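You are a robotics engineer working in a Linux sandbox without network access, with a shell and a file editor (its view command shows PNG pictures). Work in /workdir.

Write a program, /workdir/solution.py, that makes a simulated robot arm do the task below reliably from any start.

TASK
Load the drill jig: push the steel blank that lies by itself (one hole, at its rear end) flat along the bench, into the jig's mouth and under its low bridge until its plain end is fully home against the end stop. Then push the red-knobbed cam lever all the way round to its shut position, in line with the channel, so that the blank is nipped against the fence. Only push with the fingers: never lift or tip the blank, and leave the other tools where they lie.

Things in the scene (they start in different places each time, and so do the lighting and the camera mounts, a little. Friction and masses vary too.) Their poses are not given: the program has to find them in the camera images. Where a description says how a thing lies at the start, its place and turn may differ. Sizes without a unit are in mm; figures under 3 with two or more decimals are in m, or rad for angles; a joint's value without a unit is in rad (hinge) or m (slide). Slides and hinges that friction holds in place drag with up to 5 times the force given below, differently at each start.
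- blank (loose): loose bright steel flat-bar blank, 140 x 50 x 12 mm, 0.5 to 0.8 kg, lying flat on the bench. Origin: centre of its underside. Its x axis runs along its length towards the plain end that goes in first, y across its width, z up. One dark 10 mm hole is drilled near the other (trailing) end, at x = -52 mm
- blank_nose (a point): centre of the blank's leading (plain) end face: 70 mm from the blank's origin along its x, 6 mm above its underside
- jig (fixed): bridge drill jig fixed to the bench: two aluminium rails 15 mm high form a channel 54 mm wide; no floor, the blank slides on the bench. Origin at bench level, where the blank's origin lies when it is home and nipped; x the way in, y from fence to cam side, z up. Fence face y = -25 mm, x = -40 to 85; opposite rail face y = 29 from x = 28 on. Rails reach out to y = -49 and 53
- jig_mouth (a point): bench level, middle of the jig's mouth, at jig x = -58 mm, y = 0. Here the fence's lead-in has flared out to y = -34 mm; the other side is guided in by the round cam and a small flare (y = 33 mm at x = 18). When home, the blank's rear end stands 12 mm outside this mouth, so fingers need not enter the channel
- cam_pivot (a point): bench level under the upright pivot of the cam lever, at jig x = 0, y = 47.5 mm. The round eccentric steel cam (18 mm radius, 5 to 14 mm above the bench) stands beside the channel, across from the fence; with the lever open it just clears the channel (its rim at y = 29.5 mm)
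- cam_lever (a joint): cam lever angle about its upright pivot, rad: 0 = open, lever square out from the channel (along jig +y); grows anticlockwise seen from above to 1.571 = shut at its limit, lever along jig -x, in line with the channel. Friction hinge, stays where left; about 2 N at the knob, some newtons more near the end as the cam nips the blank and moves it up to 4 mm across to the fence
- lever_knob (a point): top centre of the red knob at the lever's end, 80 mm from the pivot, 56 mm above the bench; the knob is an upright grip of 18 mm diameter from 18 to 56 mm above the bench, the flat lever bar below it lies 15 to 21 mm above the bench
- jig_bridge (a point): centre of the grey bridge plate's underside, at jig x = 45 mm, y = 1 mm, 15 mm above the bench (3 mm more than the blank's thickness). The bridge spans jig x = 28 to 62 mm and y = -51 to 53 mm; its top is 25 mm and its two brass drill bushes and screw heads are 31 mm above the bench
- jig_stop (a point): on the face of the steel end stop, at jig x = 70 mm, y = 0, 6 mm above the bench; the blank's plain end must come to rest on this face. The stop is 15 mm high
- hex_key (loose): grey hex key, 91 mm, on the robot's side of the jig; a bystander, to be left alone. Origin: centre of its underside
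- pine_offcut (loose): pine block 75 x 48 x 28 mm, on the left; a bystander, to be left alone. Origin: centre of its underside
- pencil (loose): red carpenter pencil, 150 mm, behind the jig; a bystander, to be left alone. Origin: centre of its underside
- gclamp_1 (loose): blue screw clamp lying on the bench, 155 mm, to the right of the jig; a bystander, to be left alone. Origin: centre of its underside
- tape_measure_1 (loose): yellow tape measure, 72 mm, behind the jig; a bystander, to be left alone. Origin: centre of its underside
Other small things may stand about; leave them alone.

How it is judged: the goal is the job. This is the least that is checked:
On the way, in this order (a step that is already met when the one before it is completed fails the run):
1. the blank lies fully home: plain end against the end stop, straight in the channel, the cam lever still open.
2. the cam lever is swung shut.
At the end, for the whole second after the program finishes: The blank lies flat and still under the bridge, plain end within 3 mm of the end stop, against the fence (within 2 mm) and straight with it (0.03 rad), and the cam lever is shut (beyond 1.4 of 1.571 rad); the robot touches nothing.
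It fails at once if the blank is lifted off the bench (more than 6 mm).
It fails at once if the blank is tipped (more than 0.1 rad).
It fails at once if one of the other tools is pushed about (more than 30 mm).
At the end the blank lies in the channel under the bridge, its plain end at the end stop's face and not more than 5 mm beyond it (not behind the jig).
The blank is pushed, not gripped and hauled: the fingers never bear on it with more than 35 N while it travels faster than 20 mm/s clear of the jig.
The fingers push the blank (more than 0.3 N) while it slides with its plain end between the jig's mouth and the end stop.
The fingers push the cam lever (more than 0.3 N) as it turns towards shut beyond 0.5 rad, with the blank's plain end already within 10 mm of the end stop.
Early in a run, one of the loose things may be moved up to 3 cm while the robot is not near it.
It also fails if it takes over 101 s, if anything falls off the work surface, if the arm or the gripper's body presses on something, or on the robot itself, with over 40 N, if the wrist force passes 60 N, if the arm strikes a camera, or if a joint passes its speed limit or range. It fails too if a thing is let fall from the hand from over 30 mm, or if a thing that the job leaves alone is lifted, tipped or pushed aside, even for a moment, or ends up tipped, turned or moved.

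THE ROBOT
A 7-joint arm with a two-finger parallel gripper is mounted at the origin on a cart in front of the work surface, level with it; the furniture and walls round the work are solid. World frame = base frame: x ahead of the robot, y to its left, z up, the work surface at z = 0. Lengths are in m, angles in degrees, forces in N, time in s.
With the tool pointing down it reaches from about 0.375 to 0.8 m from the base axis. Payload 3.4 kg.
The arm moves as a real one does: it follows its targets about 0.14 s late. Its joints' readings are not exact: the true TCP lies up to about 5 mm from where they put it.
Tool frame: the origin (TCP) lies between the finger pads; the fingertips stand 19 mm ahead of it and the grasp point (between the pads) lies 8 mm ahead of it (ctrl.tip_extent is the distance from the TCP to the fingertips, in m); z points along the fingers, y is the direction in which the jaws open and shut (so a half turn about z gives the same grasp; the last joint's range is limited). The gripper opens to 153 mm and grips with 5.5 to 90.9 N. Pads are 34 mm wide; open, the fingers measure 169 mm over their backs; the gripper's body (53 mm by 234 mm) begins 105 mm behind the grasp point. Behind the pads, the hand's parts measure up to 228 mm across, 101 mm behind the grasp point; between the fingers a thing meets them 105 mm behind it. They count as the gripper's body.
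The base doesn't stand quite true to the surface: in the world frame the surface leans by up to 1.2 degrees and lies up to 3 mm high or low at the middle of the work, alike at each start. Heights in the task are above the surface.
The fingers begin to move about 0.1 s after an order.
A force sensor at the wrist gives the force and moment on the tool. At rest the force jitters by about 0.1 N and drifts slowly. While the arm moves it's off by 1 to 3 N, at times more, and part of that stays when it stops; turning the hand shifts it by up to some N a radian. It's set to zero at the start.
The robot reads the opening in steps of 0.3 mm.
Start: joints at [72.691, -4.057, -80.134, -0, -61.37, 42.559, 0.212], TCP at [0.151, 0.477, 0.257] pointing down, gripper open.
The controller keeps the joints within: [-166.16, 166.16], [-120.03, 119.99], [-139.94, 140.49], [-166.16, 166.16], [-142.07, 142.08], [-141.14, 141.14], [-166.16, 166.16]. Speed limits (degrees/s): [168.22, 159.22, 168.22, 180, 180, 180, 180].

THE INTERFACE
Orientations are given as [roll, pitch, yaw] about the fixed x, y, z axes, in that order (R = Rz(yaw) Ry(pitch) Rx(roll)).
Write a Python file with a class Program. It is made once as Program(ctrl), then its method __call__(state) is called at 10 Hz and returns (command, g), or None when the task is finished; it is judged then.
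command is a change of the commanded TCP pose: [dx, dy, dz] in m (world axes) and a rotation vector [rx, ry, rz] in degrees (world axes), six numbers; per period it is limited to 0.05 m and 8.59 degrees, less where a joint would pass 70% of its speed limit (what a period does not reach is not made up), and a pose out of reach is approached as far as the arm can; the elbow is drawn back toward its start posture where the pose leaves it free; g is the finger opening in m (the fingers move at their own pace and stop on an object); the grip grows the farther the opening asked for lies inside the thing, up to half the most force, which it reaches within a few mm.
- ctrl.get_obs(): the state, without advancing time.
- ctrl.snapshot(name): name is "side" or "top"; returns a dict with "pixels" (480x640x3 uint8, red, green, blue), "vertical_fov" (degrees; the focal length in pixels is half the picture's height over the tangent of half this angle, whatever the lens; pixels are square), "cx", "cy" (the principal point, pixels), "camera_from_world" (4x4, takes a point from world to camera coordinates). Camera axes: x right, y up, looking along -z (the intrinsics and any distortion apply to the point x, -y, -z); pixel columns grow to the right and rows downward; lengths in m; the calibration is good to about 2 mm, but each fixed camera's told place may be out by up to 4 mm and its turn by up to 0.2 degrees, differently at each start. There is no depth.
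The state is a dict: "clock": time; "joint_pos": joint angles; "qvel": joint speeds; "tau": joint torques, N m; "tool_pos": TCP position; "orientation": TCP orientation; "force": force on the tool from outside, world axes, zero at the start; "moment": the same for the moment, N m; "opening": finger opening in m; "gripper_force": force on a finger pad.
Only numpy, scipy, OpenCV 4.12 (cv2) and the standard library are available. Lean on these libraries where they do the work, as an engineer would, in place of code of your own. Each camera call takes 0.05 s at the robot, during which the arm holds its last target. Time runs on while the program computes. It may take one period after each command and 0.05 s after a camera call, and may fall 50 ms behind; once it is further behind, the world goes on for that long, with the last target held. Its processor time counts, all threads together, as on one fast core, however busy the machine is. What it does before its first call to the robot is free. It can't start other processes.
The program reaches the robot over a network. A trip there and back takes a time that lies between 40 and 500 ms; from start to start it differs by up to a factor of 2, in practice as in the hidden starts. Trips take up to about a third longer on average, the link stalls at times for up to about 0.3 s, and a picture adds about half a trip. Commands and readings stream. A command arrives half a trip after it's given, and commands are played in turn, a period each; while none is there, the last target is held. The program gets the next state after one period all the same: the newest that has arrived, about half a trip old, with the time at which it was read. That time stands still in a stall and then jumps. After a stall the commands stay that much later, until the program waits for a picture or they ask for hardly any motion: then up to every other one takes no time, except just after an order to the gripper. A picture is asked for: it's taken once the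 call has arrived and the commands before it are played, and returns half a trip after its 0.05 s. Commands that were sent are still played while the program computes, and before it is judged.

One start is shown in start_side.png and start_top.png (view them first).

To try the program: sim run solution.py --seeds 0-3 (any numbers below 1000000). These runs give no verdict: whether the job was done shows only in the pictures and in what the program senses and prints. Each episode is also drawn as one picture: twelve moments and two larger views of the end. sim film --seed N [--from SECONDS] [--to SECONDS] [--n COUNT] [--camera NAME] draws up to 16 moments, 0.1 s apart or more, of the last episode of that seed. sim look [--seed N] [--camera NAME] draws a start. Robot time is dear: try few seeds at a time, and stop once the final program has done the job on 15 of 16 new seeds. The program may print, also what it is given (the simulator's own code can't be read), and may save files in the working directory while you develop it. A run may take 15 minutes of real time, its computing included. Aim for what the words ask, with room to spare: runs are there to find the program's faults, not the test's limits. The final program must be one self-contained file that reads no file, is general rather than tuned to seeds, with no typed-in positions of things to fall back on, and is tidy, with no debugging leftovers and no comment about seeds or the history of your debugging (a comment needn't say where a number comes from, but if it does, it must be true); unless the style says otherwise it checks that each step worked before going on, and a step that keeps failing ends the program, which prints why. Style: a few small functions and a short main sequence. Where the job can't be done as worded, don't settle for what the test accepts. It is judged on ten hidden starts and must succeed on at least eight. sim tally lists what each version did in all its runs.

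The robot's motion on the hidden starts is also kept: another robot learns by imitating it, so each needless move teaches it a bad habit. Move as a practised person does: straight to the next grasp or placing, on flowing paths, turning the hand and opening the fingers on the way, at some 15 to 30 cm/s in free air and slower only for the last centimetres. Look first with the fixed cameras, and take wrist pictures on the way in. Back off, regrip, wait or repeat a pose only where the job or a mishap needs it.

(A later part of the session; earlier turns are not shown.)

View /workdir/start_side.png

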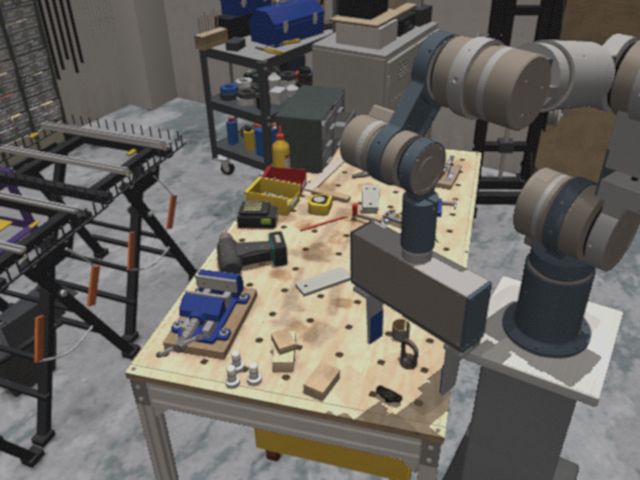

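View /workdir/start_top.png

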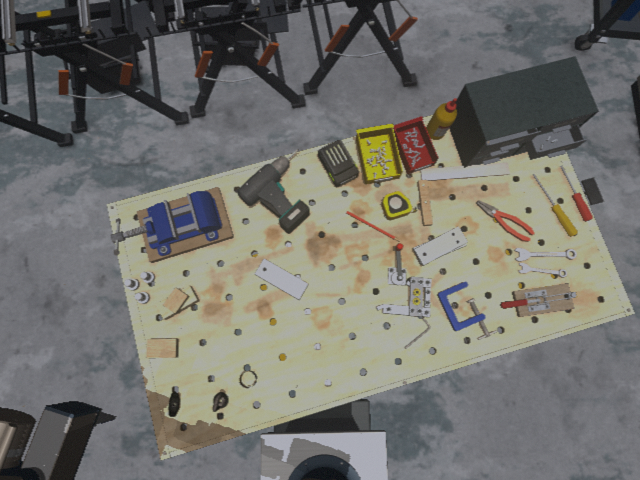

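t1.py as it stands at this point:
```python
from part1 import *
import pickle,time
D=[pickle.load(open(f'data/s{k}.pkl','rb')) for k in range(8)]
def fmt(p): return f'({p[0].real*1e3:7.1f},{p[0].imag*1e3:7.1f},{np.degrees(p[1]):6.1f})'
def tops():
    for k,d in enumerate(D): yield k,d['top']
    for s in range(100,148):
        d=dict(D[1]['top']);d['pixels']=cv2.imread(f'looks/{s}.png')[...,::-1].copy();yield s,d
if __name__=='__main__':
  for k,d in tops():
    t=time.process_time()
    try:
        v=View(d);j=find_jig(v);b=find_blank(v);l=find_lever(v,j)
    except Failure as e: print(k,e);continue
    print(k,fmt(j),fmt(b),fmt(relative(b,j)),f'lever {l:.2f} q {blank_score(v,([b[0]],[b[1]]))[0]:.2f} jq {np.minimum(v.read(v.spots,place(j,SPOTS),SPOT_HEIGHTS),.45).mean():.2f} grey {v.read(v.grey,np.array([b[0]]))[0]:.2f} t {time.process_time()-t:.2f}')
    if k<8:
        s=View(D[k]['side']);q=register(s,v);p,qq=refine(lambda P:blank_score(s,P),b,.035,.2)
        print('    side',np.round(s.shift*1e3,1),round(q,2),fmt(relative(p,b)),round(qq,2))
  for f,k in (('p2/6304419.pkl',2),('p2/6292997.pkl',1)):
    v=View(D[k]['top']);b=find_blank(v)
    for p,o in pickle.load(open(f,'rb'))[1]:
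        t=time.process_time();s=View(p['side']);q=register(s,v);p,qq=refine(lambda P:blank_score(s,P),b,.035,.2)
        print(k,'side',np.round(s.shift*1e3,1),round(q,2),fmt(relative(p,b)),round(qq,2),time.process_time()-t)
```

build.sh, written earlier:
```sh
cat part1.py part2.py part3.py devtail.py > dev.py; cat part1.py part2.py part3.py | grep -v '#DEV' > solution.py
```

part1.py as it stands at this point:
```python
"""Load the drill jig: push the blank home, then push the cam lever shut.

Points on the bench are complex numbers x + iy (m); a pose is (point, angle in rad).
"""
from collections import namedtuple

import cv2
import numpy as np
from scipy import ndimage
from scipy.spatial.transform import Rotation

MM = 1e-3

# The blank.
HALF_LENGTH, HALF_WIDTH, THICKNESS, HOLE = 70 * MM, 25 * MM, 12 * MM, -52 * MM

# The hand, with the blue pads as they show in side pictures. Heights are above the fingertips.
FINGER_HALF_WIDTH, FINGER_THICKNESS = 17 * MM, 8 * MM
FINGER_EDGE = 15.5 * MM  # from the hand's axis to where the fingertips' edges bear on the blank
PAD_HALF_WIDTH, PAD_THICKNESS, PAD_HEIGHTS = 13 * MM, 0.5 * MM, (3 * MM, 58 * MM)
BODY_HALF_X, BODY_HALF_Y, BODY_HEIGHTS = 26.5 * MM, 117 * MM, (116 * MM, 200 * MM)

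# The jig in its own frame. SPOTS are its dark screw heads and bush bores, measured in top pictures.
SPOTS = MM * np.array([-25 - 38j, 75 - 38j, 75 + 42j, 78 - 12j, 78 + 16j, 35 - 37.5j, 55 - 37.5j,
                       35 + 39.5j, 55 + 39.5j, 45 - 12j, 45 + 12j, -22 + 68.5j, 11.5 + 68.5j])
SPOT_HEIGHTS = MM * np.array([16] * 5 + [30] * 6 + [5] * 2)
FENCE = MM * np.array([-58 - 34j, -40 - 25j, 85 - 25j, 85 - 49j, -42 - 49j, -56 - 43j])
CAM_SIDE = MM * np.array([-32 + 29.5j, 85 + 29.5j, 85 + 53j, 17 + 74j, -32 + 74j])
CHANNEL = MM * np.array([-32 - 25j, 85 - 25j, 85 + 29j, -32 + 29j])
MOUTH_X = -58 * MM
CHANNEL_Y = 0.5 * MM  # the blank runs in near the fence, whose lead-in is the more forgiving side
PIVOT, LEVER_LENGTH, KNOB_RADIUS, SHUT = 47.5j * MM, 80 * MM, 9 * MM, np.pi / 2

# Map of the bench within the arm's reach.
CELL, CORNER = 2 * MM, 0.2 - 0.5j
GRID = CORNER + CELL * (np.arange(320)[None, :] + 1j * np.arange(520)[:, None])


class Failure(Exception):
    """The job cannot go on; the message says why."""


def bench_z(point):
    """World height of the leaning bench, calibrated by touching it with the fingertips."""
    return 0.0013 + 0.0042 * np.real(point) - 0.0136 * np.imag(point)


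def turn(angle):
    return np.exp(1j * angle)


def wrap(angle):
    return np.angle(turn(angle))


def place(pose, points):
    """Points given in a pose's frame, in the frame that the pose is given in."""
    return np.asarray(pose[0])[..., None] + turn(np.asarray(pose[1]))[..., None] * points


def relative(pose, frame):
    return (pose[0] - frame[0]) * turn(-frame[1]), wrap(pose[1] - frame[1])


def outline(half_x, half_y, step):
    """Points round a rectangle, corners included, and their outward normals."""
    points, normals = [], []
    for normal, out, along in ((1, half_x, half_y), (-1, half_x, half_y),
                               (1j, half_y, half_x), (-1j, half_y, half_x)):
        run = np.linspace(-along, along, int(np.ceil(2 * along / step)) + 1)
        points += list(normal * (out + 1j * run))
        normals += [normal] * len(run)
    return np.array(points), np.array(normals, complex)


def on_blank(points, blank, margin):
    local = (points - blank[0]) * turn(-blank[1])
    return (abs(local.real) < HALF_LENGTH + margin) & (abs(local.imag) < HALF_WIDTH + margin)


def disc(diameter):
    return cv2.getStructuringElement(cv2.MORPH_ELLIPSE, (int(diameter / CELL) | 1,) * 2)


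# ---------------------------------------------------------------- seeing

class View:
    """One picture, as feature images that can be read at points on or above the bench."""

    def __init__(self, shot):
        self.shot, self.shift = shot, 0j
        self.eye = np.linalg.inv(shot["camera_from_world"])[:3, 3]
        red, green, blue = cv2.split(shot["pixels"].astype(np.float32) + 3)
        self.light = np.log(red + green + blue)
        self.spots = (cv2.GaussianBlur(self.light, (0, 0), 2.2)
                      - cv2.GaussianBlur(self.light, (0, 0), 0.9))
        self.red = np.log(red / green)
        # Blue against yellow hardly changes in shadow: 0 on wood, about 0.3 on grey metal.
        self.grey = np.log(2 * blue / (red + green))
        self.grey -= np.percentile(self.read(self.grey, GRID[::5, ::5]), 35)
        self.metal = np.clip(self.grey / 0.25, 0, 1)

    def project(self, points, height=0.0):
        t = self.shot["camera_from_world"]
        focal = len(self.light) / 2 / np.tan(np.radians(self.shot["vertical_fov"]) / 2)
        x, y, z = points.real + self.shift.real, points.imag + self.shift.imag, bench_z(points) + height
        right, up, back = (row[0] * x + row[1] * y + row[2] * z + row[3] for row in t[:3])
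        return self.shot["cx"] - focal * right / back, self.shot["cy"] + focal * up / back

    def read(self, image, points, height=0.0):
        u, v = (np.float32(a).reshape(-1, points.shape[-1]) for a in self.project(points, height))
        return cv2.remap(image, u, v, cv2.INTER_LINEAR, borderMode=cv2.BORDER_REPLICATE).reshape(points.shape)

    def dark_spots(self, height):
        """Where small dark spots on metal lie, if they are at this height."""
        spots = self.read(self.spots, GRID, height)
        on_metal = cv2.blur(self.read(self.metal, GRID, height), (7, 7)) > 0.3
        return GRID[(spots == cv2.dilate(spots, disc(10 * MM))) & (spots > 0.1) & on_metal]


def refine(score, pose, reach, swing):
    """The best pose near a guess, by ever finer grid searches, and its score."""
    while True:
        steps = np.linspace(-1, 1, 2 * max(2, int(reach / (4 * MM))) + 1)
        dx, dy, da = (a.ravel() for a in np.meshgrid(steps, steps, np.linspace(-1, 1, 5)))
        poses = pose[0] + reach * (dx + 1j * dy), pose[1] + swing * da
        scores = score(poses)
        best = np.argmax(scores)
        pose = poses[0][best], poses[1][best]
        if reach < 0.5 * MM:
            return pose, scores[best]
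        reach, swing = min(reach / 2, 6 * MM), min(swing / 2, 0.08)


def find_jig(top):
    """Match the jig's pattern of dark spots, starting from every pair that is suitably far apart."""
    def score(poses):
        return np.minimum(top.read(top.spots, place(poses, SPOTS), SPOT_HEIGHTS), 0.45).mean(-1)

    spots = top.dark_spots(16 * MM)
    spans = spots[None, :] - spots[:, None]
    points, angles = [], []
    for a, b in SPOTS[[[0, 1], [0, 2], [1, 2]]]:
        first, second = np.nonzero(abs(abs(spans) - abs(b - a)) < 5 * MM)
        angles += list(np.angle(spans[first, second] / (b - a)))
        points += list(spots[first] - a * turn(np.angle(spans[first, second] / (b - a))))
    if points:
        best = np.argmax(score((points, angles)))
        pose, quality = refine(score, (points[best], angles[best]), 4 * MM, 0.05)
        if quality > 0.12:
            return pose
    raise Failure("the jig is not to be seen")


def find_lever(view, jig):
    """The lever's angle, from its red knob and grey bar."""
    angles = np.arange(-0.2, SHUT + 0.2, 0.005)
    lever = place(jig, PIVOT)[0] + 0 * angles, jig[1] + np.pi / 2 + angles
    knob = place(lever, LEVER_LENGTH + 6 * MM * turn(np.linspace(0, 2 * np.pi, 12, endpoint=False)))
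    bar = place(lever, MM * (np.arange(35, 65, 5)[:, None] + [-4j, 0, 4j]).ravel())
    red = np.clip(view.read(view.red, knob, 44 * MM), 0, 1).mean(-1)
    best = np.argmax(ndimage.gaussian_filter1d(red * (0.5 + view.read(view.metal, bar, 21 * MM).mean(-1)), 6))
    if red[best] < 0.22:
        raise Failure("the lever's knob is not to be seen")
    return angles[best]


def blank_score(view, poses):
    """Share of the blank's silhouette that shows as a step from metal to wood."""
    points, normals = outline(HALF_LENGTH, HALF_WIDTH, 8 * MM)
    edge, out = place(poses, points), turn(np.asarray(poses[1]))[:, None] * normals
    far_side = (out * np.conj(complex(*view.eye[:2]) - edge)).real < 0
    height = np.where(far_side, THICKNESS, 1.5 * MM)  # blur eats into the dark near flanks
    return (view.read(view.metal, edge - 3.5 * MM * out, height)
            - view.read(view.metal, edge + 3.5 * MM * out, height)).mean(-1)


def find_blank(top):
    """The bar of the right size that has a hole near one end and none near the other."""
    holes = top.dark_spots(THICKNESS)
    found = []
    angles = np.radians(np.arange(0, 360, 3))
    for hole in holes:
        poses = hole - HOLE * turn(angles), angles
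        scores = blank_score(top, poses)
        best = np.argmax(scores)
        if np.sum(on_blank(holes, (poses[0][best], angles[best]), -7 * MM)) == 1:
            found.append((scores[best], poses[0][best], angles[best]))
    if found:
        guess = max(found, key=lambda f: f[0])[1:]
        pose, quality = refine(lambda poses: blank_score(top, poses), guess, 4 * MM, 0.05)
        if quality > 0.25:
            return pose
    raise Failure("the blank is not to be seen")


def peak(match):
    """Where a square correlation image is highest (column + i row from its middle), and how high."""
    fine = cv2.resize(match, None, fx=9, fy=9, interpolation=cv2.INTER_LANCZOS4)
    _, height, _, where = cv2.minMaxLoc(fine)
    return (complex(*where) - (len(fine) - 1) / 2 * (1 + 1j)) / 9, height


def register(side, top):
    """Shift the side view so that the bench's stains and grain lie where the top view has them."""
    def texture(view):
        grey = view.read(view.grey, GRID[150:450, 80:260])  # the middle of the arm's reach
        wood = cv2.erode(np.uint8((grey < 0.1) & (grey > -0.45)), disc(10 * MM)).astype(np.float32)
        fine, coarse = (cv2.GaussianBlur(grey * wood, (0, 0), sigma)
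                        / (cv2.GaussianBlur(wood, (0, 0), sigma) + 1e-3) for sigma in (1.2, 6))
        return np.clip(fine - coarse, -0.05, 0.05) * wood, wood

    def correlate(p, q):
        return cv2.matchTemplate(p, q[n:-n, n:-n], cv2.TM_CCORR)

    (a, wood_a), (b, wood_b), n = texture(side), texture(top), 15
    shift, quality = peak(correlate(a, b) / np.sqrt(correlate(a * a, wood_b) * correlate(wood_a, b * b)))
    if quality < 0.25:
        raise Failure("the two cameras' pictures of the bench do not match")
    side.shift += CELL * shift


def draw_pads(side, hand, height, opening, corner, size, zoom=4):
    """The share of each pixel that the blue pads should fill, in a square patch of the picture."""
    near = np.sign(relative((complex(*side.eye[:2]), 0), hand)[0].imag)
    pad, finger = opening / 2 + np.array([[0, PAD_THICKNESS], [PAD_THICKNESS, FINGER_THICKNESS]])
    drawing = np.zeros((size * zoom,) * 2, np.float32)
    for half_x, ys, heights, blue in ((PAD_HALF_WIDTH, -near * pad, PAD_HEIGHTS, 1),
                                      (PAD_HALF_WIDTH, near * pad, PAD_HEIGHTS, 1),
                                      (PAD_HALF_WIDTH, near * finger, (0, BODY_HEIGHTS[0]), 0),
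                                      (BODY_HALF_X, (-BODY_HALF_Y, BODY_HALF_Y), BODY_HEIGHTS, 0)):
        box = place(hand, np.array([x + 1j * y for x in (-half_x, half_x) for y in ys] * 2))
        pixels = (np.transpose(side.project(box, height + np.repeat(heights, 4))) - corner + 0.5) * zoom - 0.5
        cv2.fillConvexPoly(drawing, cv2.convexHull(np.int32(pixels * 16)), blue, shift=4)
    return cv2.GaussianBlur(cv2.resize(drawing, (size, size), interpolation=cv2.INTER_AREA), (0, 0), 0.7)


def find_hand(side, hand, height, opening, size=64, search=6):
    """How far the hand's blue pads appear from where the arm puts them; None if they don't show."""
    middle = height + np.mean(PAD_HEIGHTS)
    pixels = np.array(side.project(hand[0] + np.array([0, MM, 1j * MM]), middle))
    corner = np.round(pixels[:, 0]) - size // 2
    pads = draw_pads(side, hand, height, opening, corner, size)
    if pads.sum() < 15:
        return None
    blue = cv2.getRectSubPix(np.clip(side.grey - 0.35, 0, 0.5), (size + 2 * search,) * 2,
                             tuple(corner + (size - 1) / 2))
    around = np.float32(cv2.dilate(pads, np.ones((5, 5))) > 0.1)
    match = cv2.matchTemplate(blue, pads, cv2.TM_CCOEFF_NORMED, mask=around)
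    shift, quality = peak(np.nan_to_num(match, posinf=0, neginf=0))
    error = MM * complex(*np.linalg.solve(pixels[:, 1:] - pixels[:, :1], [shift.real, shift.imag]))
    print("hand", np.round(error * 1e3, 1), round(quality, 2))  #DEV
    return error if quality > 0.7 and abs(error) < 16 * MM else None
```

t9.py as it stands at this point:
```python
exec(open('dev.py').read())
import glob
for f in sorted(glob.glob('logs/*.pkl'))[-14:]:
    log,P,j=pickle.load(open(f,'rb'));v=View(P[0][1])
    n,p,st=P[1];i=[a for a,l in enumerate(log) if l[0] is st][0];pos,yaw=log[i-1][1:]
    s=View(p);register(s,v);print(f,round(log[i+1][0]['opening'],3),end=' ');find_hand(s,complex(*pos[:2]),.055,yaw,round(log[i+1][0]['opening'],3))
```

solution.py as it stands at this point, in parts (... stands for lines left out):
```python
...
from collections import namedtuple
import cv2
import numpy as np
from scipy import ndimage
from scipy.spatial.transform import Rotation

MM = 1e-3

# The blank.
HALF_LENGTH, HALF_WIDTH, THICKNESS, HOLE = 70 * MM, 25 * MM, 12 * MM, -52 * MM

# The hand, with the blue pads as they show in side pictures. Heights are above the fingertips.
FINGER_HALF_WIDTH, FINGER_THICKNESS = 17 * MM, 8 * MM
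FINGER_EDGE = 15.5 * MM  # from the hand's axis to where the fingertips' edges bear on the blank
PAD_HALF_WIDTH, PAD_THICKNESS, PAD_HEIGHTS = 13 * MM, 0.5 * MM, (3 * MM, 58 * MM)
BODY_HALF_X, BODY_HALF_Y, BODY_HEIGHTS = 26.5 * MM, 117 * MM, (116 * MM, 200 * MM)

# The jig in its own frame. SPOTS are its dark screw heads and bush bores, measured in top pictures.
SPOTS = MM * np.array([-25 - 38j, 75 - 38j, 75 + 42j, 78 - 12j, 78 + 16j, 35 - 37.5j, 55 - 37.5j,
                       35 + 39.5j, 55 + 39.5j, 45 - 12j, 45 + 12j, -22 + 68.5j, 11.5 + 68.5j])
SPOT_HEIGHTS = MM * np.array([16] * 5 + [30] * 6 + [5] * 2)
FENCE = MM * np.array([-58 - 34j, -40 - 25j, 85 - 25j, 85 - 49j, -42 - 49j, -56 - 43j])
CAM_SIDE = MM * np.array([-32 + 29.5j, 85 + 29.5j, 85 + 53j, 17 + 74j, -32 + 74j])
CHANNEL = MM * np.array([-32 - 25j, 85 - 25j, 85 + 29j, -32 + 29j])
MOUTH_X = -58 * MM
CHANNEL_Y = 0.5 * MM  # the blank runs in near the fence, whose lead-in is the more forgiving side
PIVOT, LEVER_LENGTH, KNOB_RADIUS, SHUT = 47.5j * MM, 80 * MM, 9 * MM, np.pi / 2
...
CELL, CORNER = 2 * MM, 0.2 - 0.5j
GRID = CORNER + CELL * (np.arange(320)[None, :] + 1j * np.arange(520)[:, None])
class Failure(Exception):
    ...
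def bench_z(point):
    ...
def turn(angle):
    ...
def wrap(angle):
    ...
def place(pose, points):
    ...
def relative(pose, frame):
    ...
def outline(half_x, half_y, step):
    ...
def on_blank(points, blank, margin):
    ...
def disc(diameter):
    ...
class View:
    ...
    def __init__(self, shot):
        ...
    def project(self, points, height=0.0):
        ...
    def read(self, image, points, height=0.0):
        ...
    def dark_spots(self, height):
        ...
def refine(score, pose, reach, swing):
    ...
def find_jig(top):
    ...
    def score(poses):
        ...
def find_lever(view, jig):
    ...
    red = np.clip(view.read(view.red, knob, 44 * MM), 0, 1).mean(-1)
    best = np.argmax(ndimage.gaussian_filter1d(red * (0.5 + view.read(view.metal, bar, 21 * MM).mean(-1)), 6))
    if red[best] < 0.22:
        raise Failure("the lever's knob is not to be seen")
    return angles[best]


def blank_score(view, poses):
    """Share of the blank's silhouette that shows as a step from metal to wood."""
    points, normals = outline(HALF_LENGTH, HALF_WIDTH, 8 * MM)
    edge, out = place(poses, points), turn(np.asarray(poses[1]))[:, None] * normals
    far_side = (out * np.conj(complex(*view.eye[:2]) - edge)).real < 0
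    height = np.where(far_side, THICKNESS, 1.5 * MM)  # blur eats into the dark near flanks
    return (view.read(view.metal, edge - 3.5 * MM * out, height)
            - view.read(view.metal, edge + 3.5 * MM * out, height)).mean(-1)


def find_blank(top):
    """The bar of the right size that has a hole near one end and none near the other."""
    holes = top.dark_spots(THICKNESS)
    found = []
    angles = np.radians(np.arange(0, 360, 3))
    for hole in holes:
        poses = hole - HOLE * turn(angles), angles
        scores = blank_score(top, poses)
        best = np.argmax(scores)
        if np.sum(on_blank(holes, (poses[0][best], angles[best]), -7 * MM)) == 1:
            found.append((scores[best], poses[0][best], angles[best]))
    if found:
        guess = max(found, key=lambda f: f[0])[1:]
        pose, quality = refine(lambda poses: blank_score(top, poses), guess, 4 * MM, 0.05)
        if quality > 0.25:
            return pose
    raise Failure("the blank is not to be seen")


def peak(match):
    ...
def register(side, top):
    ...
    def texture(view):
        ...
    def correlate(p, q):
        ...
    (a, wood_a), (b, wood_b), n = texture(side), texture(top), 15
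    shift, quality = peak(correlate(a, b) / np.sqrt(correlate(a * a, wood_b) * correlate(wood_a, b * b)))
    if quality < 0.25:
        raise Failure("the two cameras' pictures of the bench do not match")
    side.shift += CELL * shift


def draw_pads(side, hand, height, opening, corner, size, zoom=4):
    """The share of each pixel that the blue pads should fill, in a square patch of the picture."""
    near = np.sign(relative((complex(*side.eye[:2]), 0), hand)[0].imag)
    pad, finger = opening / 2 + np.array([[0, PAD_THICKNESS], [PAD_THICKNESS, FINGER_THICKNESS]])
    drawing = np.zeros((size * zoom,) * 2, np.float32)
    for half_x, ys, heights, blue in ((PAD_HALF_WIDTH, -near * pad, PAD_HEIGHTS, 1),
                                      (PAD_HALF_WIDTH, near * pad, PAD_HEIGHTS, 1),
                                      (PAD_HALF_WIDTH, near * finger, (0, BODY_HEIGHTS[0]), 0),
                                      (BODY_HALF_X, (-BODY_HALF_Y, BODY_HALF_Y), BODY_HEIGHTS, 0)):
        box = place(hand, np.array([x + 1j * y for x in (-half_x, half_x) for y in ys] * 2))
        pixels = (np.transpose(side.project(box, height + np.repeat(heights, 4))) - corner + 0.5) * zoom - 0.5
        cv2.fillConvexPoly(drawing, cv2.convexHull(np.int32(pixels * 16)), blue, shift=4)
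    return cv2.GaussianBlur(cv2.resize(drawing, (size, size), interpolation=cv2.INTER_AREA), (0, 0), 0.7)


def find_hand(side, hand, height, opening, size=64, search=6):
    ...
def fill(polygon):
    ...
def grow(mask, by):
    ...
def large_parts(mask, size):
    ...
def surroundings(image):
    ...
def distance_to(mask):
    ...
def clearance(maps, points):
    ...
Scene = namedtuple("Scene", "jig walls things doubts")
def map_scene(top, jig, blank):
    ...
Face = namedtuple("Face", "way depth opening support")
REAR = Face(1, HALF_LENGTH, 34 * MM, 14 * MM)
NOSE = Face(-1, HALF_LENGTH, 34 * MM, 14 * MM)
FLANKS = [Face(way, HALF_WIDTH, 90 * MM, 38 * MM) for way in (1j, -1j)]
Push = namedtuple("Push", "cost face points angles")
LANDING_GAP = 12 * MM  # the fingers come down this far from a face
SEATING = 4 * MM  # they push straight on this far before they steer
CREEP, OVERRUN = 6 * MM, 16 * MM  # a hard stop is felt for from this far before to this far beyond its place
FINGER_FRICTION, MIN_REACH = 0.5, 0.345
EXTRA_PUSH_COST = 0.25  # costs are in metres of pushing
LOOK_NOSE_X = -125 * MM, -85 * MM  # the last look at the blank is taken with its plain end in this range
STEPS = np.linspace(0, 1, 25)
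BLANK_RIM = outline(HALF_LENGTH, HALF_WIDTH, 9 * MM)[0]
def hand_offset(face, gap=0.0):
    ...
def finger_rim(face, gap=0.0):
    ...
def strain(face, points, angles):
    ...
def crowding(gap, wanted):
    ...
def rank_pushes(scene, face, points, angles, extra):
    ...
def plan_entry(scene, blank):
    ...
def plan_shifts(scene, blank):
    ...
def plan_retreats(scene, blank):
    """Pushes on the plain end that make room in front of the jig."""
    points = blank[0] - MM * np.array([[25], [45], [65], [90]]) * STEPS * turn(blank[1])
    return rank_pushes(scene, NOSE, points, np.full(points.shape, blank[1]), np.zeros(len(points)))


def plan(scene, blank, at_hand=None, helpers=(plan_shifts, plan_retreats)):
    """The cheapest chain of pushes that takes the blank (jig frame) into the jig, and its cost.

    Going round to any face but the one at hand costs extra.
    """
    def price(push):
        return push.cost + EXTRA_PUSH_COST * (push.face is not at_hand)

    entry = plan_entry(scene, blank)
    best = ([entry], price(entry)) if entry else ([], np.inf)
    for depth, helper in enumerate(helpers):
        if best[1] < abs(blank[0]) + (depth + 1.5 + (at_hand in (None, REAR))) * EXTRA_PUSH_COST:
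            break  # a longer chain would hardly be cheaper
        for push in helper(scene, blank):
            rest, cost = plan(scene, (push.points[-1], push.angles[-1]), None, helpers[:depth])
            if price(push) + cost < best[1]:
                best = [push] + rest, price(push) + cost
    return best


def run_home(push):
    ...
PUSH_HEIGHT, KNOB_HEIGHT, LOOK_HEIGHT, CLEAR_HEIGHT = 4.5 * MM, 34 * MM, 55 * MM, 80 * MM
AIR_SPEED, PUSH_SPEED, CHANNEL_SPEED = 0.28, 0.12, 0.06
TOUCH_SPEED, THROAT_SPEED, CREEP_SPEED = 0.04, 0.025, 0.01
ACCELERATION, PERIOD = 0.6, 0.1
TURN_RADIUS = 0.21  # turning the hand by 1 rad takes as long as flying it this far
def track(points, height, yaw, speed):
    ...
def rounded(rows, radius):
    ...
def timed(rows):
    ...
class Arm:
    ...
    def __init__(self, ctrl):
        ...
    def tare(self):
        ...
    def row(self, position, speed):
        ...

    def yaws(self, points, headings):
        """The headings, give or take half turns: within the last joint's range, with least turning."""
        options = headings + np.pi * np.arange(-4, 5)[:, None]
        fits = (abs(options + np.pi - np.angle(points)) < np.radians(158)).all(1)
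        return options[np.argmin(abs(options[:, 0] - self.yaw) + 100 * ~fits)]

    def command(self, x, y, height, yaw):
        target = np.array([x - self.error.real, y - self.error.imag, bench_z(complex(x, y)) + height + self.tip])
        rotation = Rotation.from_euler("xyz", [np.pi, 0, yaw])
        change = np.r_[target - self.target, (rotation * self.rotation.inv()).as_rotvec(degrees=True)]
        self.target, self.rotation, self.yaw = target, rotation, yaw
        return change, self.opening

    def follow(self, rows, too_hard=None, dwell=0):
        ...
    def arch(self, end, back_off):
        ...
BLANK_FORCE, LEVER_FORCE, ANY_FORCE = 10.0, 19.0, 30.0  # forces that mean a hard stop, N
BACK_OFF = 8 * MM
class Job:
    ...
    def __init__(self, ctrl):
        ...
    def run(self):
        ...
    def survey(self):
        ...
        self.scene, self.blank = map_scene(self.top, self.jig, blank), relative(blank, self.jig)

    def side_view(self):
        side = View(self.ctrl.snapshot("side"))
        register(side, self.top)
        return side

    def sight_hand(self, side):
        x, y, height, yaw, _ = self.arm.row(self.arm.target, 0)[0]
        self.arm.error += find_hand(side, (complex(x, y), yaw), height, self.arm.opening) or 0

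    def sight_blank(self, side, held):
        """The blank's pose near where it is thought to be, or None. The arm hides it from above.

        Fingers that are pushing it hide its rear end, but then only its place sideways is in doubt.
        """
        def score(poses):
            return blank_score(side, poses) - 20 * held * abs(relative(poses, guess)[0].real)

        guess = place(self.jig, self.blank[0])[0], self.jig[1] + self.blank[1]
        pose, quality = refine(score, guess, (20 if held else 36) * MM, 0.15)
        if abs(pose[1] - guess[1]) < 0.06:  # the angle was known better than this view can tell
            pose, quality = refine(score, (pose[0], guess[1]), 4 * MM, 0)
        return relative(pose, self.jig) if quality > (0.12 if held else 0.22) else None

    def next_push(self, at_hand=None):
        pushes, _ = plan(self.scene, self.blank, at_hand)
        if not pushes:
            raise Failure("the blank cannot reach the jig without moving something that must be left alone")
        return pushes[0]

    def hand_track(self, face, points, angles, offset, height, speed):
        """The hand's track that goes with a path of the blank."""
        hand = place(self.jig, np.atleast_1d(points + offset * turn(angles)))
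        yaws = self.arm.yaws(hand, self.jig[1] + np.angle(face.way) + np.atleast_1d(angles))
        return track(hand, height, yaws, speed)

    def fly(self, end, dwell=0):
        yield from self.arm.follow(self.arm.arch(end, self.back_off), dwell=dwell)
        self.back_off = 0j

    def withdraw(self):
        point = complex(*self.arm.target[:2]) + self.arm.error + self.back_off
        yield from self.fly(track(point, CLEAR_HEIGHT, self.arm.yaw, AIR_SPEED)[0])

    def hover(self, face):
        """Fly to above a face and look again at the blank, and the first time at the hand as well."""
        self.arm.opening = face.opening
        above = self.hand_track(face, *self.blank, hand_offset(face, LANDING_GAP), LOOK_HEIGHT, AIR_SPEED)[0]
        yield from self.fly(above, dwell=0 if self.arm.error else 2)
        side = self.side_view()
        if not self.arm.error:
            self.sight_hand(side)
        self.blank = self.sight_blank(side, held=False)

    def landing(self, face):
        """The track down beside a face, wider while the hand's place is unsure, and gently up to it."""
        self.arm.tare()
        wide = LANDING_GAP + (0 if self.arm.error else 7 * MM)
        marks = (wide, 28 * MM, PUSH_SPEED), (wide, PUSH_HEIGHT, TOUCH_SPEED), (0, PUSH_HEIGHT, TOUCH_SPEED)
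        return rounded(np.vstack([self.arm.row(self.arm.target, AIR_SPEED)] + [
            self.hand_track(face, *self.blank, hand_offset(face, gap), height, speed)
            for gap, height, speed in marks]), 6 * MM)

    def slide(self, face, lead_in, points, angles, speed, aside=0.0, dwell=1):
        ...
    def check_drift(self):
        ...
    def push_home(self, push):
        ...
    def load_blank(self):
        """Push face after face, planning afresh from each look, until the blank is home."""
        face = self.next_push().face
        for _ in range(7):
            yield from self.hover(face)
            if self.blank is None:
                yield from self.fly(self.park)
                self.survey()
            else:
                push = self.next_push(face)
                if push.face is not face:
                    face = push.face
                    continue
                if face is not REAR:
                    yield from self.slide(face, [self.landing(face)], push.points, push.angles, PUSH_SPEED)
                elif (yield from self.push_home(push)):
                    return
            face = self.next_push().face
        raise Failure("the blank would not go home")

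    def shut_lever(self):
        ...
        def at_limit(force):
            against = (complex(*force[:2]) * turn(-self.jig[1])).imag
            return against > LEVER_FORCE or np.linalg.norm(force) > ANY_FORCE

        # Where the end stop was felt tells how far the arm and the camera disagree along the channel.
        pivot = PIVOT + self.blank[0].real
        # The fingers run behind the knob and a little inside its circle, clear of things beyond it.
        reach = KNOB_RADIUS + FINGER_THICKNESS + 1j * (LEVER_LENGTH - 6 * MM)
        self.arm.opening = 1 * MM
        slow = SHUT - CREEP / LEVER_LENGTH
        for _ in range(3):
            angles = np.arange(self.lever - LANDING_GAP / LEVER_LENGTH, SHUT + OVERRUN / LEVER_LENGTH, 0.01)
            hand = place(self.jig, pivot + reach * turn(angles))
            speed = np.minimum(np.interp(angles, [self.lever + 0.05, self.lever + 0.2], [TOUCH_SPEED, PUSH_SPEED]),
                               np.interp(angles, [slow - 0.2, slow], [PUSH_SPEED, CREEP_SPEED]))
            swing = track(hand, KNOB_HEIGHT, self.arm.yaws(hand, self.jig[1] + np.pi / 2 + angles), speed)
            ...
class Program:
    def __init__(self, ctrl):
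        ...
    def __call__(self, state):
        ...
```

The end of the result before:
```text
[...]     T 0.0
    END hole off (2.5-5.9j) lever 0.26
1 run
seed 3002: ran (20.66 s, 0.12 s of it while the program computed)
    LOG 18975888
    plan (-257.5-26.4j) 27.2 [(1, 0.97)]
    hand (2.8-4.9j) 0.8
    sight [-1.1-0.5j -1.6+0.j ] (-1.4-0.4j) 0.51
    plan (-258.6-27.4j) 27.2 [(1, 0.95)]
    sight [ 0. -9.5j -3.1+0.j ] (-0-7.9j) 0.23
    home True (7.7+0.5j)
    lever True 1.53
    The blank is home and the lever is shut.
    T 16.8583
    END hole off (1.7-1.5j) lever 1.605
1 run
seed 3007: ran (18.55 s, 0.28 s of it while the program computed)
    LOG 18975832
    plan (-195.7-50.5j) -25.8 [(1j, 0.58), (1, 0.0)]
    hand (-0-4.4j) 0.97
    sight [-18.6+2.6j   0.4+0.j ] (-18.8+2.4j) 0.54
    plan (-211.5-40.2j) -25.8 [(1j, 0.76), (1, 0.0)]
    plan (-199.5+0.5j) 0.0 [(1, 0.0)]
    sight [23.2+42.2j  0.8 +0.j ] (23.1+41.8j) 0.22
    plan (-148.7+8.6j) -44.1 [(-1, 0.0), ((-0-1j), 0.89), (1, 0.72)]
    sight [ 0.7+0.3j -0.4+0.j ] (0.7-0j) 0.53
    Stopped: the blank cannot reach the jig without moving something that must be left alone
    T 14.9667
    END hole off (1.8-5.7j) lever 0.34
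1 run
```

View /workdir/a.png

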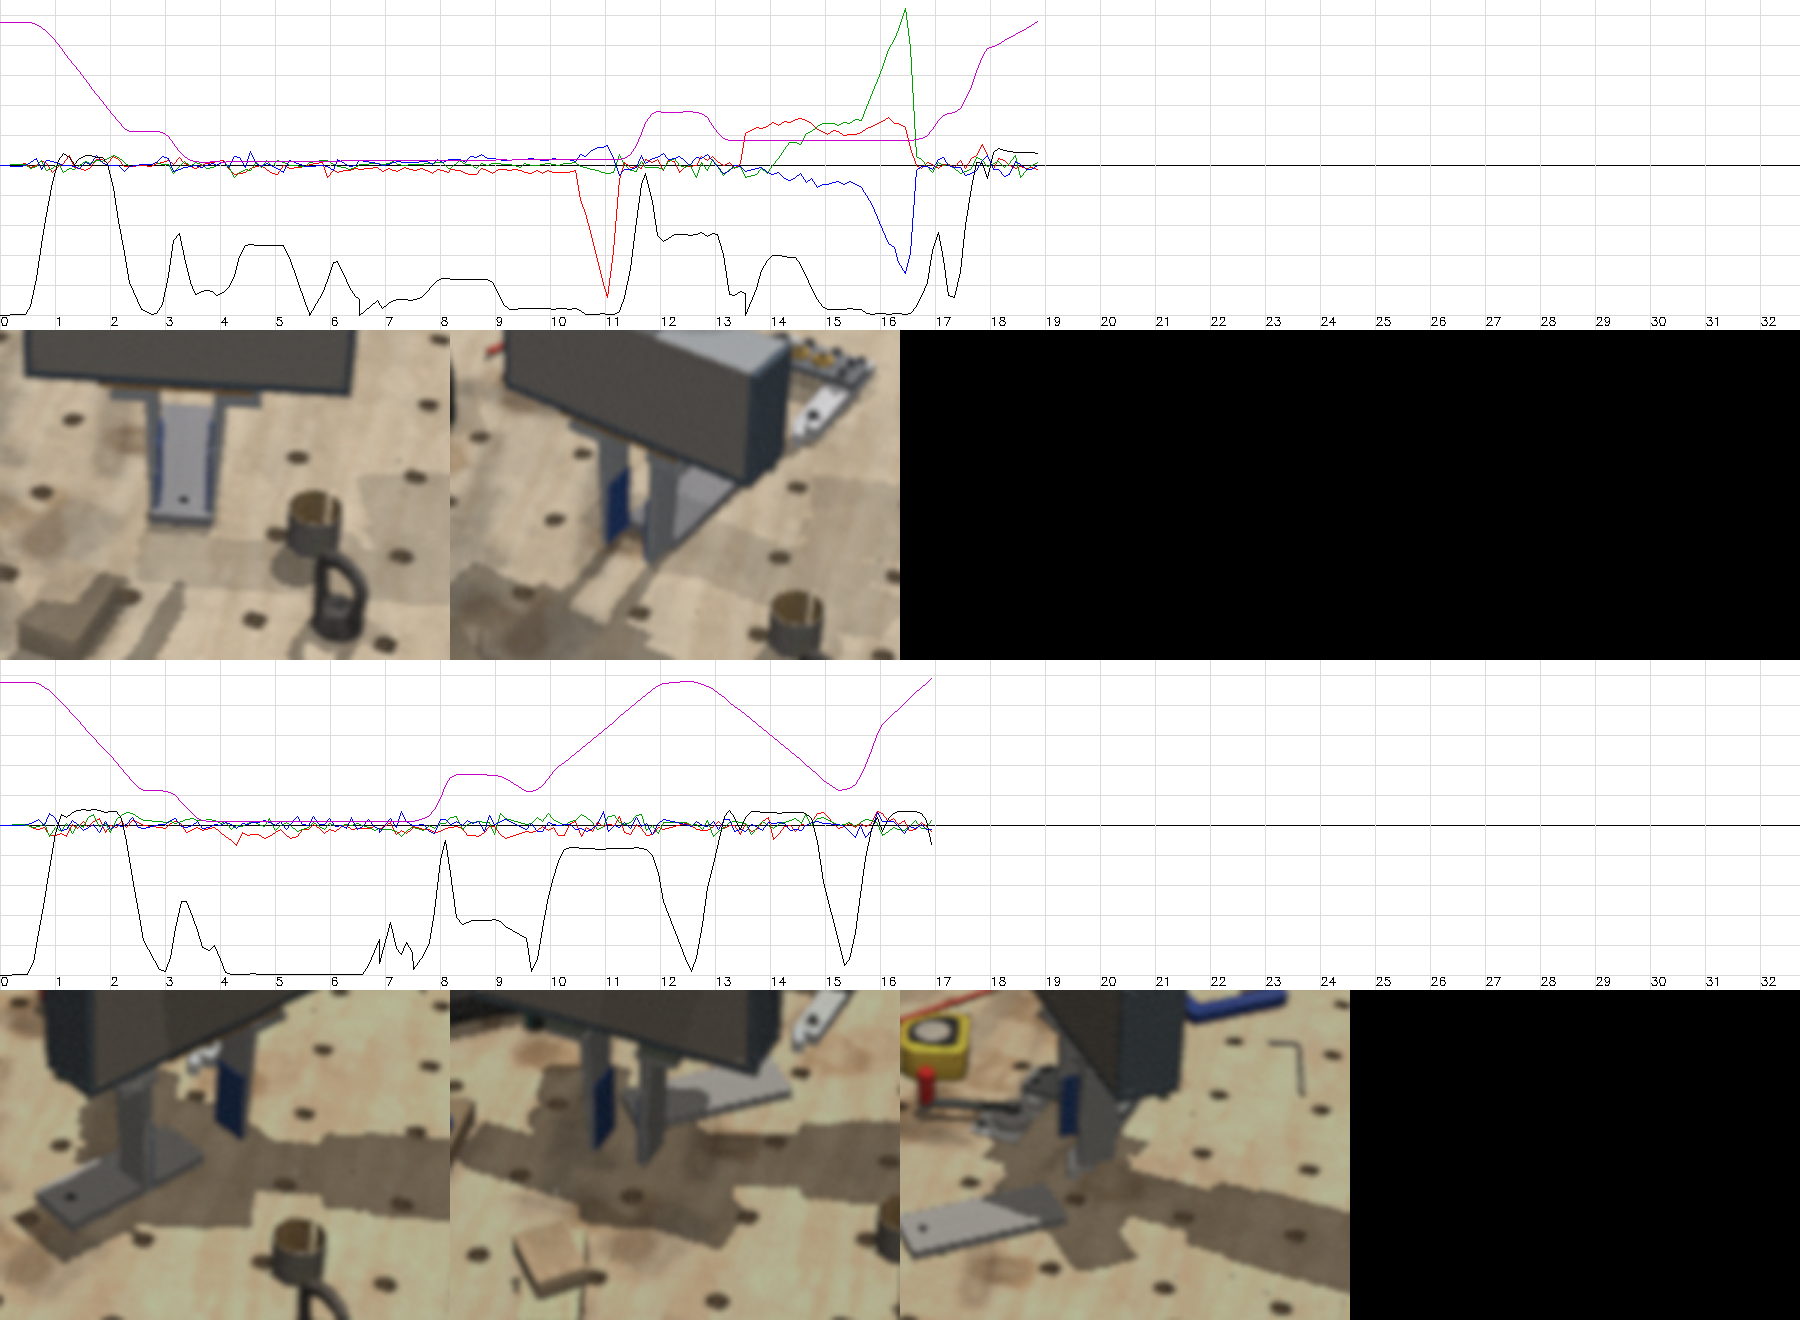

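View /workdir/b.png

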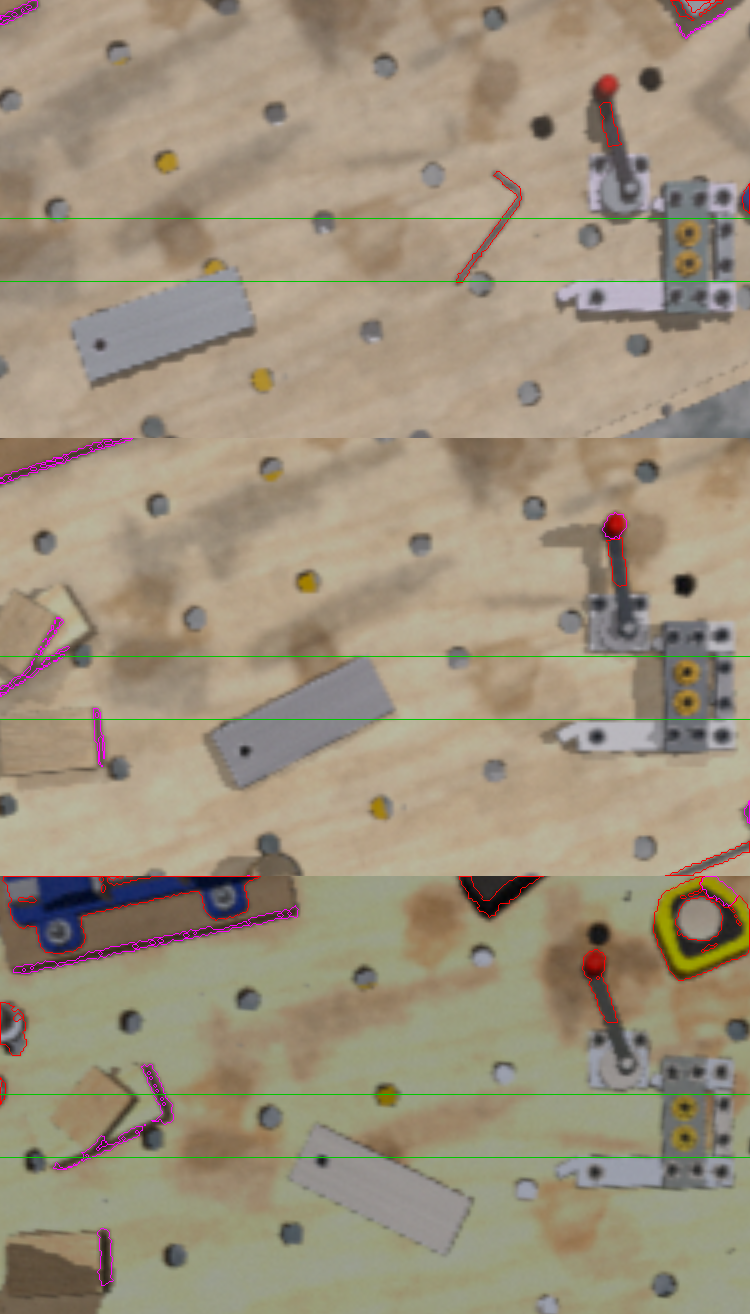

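```bash
cd /workdir; python3 - <<'E'
s=open('part1.py').read()
a=s.index("def blank_score");b=s.index("def find_blank")
s=s[:a]+'''def blank_edges(view, poses):
    """The step from metal to wood at points round the blank's silhouette; NaN where it is hidden."""
    points, normals = outline(HALF_LENGTH, HALF_WIDTH, 6 * MM)
    edge, out = place(poses, points), turn(np.asarray(poses[1]))[..., None] * normals
    far_side = (out * np.conj(complex(*view.eye[:2]) - edge)).real < 0
    height = np.where(far_side, THICKNESS, 1.5 * MM)  # blur eats into the dark near flanks
    return (view.read(view.metal, edge - 3.5 * MM * out, height)
            - view.read(view.metal, edge + 3.5 * MM * out, height))


def blank_score(view, poses):
    hole = view.read(view.spots, place(poses, np.array([HOLE])), THICKNESS)[..., 0]
    return np.nan_to_num(blank_edges(view, poses)).mean(-1) + 0.3 * np.clip(np.nan_to_num(hole), 0, 0.3)


'''+s[b:]
a=s.index("def draw_pads")
s=s[:a]+'''def hand_box(view, hand, height, half_x, ys, heights):
    """The pixels of the corners of a box that is fixed to the hand."""
    corners = place(hand, np.array([x + 1j * y for x in (-half_x, half_x) for y in ys] * 2))
    return np.transpose(view.project(corners, height + np.repeat(heights, 4)))


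def hide_hand(side, hand, height, opening):
    """Blank out the hand, whose grey fingers could pass for the blank."""
    finger = opening / 2 + np.array([-1 * MM, FINGER_THICKNESS + 1 * MM])
    for box in ((FINGER_HALF_WIDTH, finger, (0, BODY[2][0])), (FINGER_HALF_WIDTH, -finger, (0, BODY[2][0])), BODY):
        hull = cv2.convexHull(np.int32(hand_box(side, hand, height, *box) * 16))
        for image in (side.metal, side.spots):
            cv2.fillConvexPoly(image, hull, np.nan, shift=4)


'''+s[a:]
a=s.index("    for half_x, ys, heights, blue in");b=s.index("        cv2.fillConvexPoly(drawing")
s=s[:a]+'''    for blue, box in ((1, (PAD_HALF_WIDTH, -near * pad, PAD_HEIGHTS)), (1, (PAD_HALF_WIDTH, near * pad, PAD_HEIGHTS)),
                      (0, (PAD_HALF_WIDTH, near * finger, FINGER_HEIGHTS)), (0, BODY)):
        pixels = (hand_box(side, hand, height, *box) - corner + 0.5) * zoom - 0.5
'''+s[b:]
s=s.replace("(0, BODY[2][0])","FINGER_HEIGHTS")
s=s.replace("BODY_HALF_X, BODY_HALF_Y, BODY_HEIGHTS = 26.5 * MM, 117 * MM, (116 * MM, 200 * MM)","BODY = 26.5 * MM, (-117 * MM, 117 * MM), (116 * MM, 200 * MM)  # half thickness, span, heights")
s=s.replace("FINGER_HALF_WIDTH, FINGER_THICKNESS = 17 * MM, 8 * MM","FINGER_HALF_WIDTH, FINGER_THICKNESS, FINGER_HEIGHTS = 17 * MM, 8 * MM, (0, 116 * MM)")
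s=s.replace("Blank out the hand,","Mask the hand,")
open('part1.py','w').write(s)

s=open('part2.py').read()
s=s.replace('''    Going round to any face but the one at hand costs extra.
    """
    def price(push):
        return push.cost + EXTRA_PUSH_COST * (push.face is not at_hand)
''','''    Going round to any face but the one at hand costs extra, and much more once the hand has
    given up the rear end for another face, so that it never wavers between the two.
    """
    def price(push):
        return push.cost + EXTRA_PUSH_COST * (push.face is not at_hand) * (1 if at_hand in (None, REAR) else 4)
''')
s=s.replace("(depth + 1.5 + (at_hand in (None, REAR))) * EXTRA","(depth + 2.5) * EXTRA")
s=s.replace("[[25], [45], [65], [90]]","[[25], [45], [65], [90], [120]]")
open('part2.py','w').write(s)

s=open('part3.py').read()
a=s.index("    def yaws(");b=s.index("    def command(")
s=s[:a]+'''    def pose(self):
        """The hand's commanded pose over the bench, and its fingertips' height."""
        x, y, height, yaw, _ = self.row(self.target, 0)[0]
        return (complex(x, y), yaw), height

    def yaws(self, points, headings, free):
        """The headings, give or take the half turns that need the least turning.

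        A hand that is free to turn round also keeps its last joint well within its range.
        """
        options = headings + np.pi * np.arange(-4, 5)[:, None]
        excess = np.clip(abs(options + np.pi - np.angle(points)).max(1) - np.radians(130), 0, None)
        return options[np.argmin(abs(options[:, 0] - self.yaw) + 20 * free * excess)]

'''+s[b:]
a=s.index("    def sight_hand");b=s.index("    def sight_blank")
s=s[:a]+s[b:]
s=s.replace("""        guess = place(self.jig, self.blank[0])[0]""","""        hide_hand(side, *self.arm.pose(), self.arm.opening)
        guess = place(self.jig, self.blank[0])[0]""")
s=s.replace("        pose, quality = refine(score, guess,","        pose, _ = refine(score, guess,").replace("            pose, quality = refine(score, (pose[0], guess[1]), 4 * MM, 0)\n","""            pose, _ = refine(score, (pose[0], guess[1]), 4 * MM, 0)
        edges = blank_edges(side, pose)
        quality = np.nansum(edges) / max(np.isfinite(edges).sum(), 12)
""")
s=s.replace("round(quality, 2))  #DEV","round(quality, 2), np.isfinite(edges).sum())  #DEV")
s=s.replace("quality > (0.12 if held else 0.22)","quality > 0.33")
s=s.replace("def hand_track(self, face, points, angles, offset, height, speed):","def hand_track(self, face, points, angles, offset, height, speed, free=False):")
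s=s.replace("np.atleast_1d(angles))\n","np.atleast_1d(angles), free)\n")
s=s.replace("np.pi / 2 + angles), speed)","np.pi / 2 + angles, free=True), speed)")
s=s.replace("        point = complex(*self.arm.target[:2]) + self.arm.error + self.back_off\n        yield from self.fly(track(point, CLEAR_HEIGHT, self.arm.yaw, AIR_SPEED)[0])","        (point, yaw), _ = self.arm.pose()\n        yield from self.fly(track(point + self.back_off, CLEAR_HEIGHT, yaw, AIR_SPEED)[0])")
a=s.index("    def hover(");b=s.index("    def landing(")
s=s[:a]+'''    def hover(self, push):
        """Fly to above a push's start and look again at the blank, and the first time at the hand too."""
        self.arm.opening = push.face.opening
        points, angles = np.r_[self.blank[0], push.points], np.r_[self.blank[1], push.angles]
        above = self.hand_track(push.face, points, angles, hand_offset(push.face, LANDING_GAP),
                                LOOK_HEIGHT, AIR_SPEED, free=True)[0]
        yield from self.fly(above, dwell=0 if self.arm.error else 2)
        side = self.side_view()
        if not self.arm.error:
            self.arm.error = find_hand(side, *self.arm.pose(), self.arm.opening) or 0j
        self.blank = self.sight_blank(side, held=False)

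'''+s[b:]
a=s.index("        face = self.next_push().face\n        for _");b=s.index('        raise Failure("the blank would not')
s=s[:a]+'''        push = self.next_push()
        for _ in range(8):
            face = push.face
            yield from self.hover(push)
            if self.blank is None:
                yield from self.fly(self.park)
                self.survey()
            else:
                push = self.next_push(face)
                if push.face is not face:
                    continue
                if face is not REAR:
                    yield from self.slide(face, [self.landing(face)], push.points, push.angles, PUSH_SPEED)
                elif (yield from self.push_home(push)):
                    return
            push = self.next_push()
'''+s[b:]
open('part3.py','w').write(s)
E
sh build.sh; cat > t10.py <<'E'
exec(open('dev.py').read())
import glob,time
class A: pass
for f in sorted(glob.glob('logs/*.pkl')):
    if int(f[5:-4])<17800000: continue
    log,P,j=pickle.load(open(f,'rb'));v=View(P[0][1]);e=0
    if len(P)<3 or P[1][0]!='side':continue
    b0=relative(find_blank(v),j);first=True
    for n,p,st in P:
        if n!='side':continue
        i=[a for a,l in enumerate(log) if l[0] is st][0];pos,yaw=log[i-1][1:];op=round(log[i+1][0]['opening'],3)
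        if op<.01: continue
        s=View(p);register(s,v);pt=complex(*pos[:2]);h=pos[2]-.019-bench_z(pt)
        if first: e=find_hand(s,(pt,yaw),h,op) or 0
        J=Job.__new__(Job);J.jig=j;J.arm=A();J.arm.opening=op;J.arm.pose=lambda:((pt+e,yaw),h)
        held=h<.02
        if first: J.blank=b0
        elif op<.05:
            y=yaw if abs(wrap(yaw-j[1]))<1.57 else yaw+np.pi
            J.blank=relative((pt+e+(.0855 if held else .0975)*turn(y),y),j)
        else: continue
        print(f[5:-4],'first' if first else 'gate ' if held else 'hover',end=' ');J.sight_blank(s,held);first=False
E
python3 t10.py | grep -v ^hand
cat > t11.py <<'E'
exec(open('solution.py').read())
from t1 import tops,fmt
import collections,time
rng=np.random.default_rng(0);C=collections.Counter()
for k,d in tops():
    if k in (100,111,117,130,141,145): continue
    v=View(d);j=find_jig(v);sc=map_scene(v,j,find_blank(v))
    for i in range(10):
        b=(complex(rng.uniform(.39,.6),rng.uniform(.02,.25)),np.radians(-90+rng.uniform(-42,42)))
        if clearance(sc[1:],place(b,BLANK_RIM)[None]).min()<.012: continue
        P,c=plan(sc,relative(b,j));C[len(P)]+=1
        if not P: print(k,fmt(b),fmt(relative(b,j)))
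print(C)
E
python3 t11.py
```

```text
17802285 first sight [15.7-8.9j  0.9+0.j ] (15.2-9.1j) 0.41 67
17802285 gate  sight [-0. +1.7j  2.4+0.j ] (-0+0.7j) 0.52 17
17803268 first sight [6.7+23.7j 1.1 +0.j ] (8.9+23.9j) 0.59 40
17803268 hover sight [-2.5-3.8j  0.5+0.j ] (-1.6-3.8j) 0.69 44
17803268 gate  sight [0. +0.2j 1.1+0.j ] 0.3j 0.75 16
17804100 first sight [-0.6-0.2j  1.3+0.j ] (-0.4-0.4j) 0.5 68
17804100 gate  sight [-0. +19.2j 13.8 +0.j ] (-0+19.2j) 0.5 15
17804100 hover sight [-1.1-2.6j  2.4+0.j ] (-1.2-1.7j) 0.42 54
17804941 first sight [-1.5-0.j -0.3+0.j] (-1.6-0.2j) 0.61 56
17804941 gate  sight [0. -1.5j 0.5+0.j ] (-0-1.4j) 0.52 29
18032987 first sight [-0.3-0.2j  0. +0.j ] (-0.4-0.1j) 0.51 66
18032987 gate  sight [-0. +3.9j  2.4+0.j ] (-0+2.6j) 0.52 12
18033684 first sight [-0.3-0.6j  0.7+0.j ] (-0.3-0.6j) 0.62 70
18033684 hover sight [2.4+1.4j 3.8+0.j ] (2.4+1.4j) 0.64 54
18033684 gate  sight [0. -0.8j 0.4+0.j ] (-0-1j) 0.72 25
18034556 first sight [0.6-0.3j 0.3+0.j ] (0.5-0.4j) 0.6 51
18034556 hover sight [-0. +1.7j  0.3+0.j ] (-0.1+1.8j) 0.52 60
18034556 gate  sight [-0. +0.j  0.7+0.j] (-0+0j) 0.52 28
18034621 first sight [ 0.5-0.2j -0.5+0.j ] (0.8-0.1j) 0.56 70
18034621 hover sight [-3.2+0.6j  1.9+0.j ] (-3.1-1.1j) 0.55 46
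18107590 first sight [-2. +0.2j  0.1+0.j ] (-1.8+0.1j) 0.67 70
18107590 hover sight [ 0.2-4.6j -0.3+0.j ] (0.1-4.7j) 0.68 42
18107590 gate  sight [0. +0.9j 1.1+0.j ] 0.8j 0.74 17
18107593 first sight [16.7-12.5j -1.9 +0.j ] (16.5-12.5j) 0.74 25
18107593 gate  sight [-0. -4.2j -0.3+0.j ] (-0-3.9j) 0.7 19
18107607 first sight [0.9-0.3j 1.1+0.j ] (0.7-0.1j) 0.6 70
18107607 hover sight [-0.4-2.3j  0.9+0.j ] (-0.4-3j) 0.62 67
18107607 gate  sight [-0.1+3.6j  0.3+0.j ] (-0+3.4j) 0.81 14
18107773 first sight [-8.3-24.2j  0.8 +0.j ] (-8.1-24.7j) 0.53 70
18107773 gate  sight [ 0. -0.8j -3.1+0.j ] (-0.1-2.4j) 0.5 19
18292396 first sight [0.5-0.3j 1.3+0.j ] (0.9-0.8j) 0.71 55
18292396 hover sight [-0.8-0.j -0.9+0.j] (-1.5+0.6j) 0.7 50
18292396 gate  sight [0.1-0.6j 2.7+0.j ] (0.1-0.1j) 0.81 22
18292400 first sight [-21.9+15.1j   1.2 +0.j ] (-21.4+14.4j) 0.55 49
18292400 gate  sight [-0.-0.2j  3.+0.j ] (-0-1.3j) 0.61 17
18292400 hover sight [-0.8+8.6j  0.7+0.j ] (-0.5+8.4j) 0.46 56
18366131 first sight [-21.9+15.1j   1.2 +0.j ] (-20.5+14.6j) 0.56 49
18366131 gate  sight [-0. -0.7j  1.9+0.j ] (-0-1.2j) 0.62 17
18366131 hover sight [-0.2+7.8j  1.3+0.j ] (0.3+7.6j) 0.46 55
18366131 hover sight [-34.5-28.9j   2.7 +0.j ] (-35.4-29.7j) 0.2 62
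18366131 hover sight [-12.8+2.5j   1.6+0.j ] (-12.6+2.3j) 0.46 57
18366131 hover sight [-33.8-28.6j   2.4 +0.j ] (-35-29.7j) 0.19 62
18366131 hover sight [-14.6+3.1j   0.5+0.j ] (-12.1+2.3j) 0.47 57
18366233 first sight [-0.5+0.3j  1.9+0.j ] (-0.9-0.4j) 0.7 55
18366233 hover sight [0.4-1.6j 1.5+0.j ] (-1.7+0.6j) 0.7 50
18366233 gate  sight [0.1-0.4j 3.5+0.j ] (0.1-0.4j) 0.68 27
18451178 first sight [-21.9+15.1j   1.2 +0.j ] (-20.5+14.6j) 0.56 49
18451178 gate  sight [-0. -1.3j  1.3+0.j ] (-0-1.3j) 0.62 17
18451178 hover sight [0. +7.4j 1.6+0.j ] (-0.8+7.9j) 0.45 56
18451178 hover sight [-7.1-3.2j  4.3+0.j ] (-7.1-3.2j) 0.49 54
18975832 first sight [-18.6+3.j   0.7+0.j] (-18.7+2.7j) 0.59 58
18975832 hover sight [-25.4+33.2j -11.8 +0.j ] (-25.4+33.2j) 0.08 39
18975832 hover sight [-22.9+38.j -16.4 +0.j] (-22.9+38j) 0.1 59
18975888 first sight [ 0.6-3.8j -3.1+0.j ] (0.8-0.6j) 0.53 21
18975888 gate  sight [0. -6.j 1.2+0.j] -6j 0.6 18
4 (  576.5,   71.9,-121.5) ( -134.3,   12.9, -19.5)
104 (  507.1,   22.8, -72.1) ( -133.2,   30.7,  34.7)
116 (  470.0,   76.0,-107.3) ( -147.3,    0.6, -30.7)
123 (  485.9,   30.5, -64.0) ( -130.1,    6.9,  26.0)
128 (  400.4,   81.3,-126.4) ( -144.2,  -75.3, -37.2)
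142 (  445.3,   52.3, -50.6) ( -119.6,   23.5,  25.4)
142 (  592.7,   28.2, -63.7) (  -60.6,  160.7,  12.2)
Counter({2: 313, 1: 128, 3: 15, 0: 7})
```

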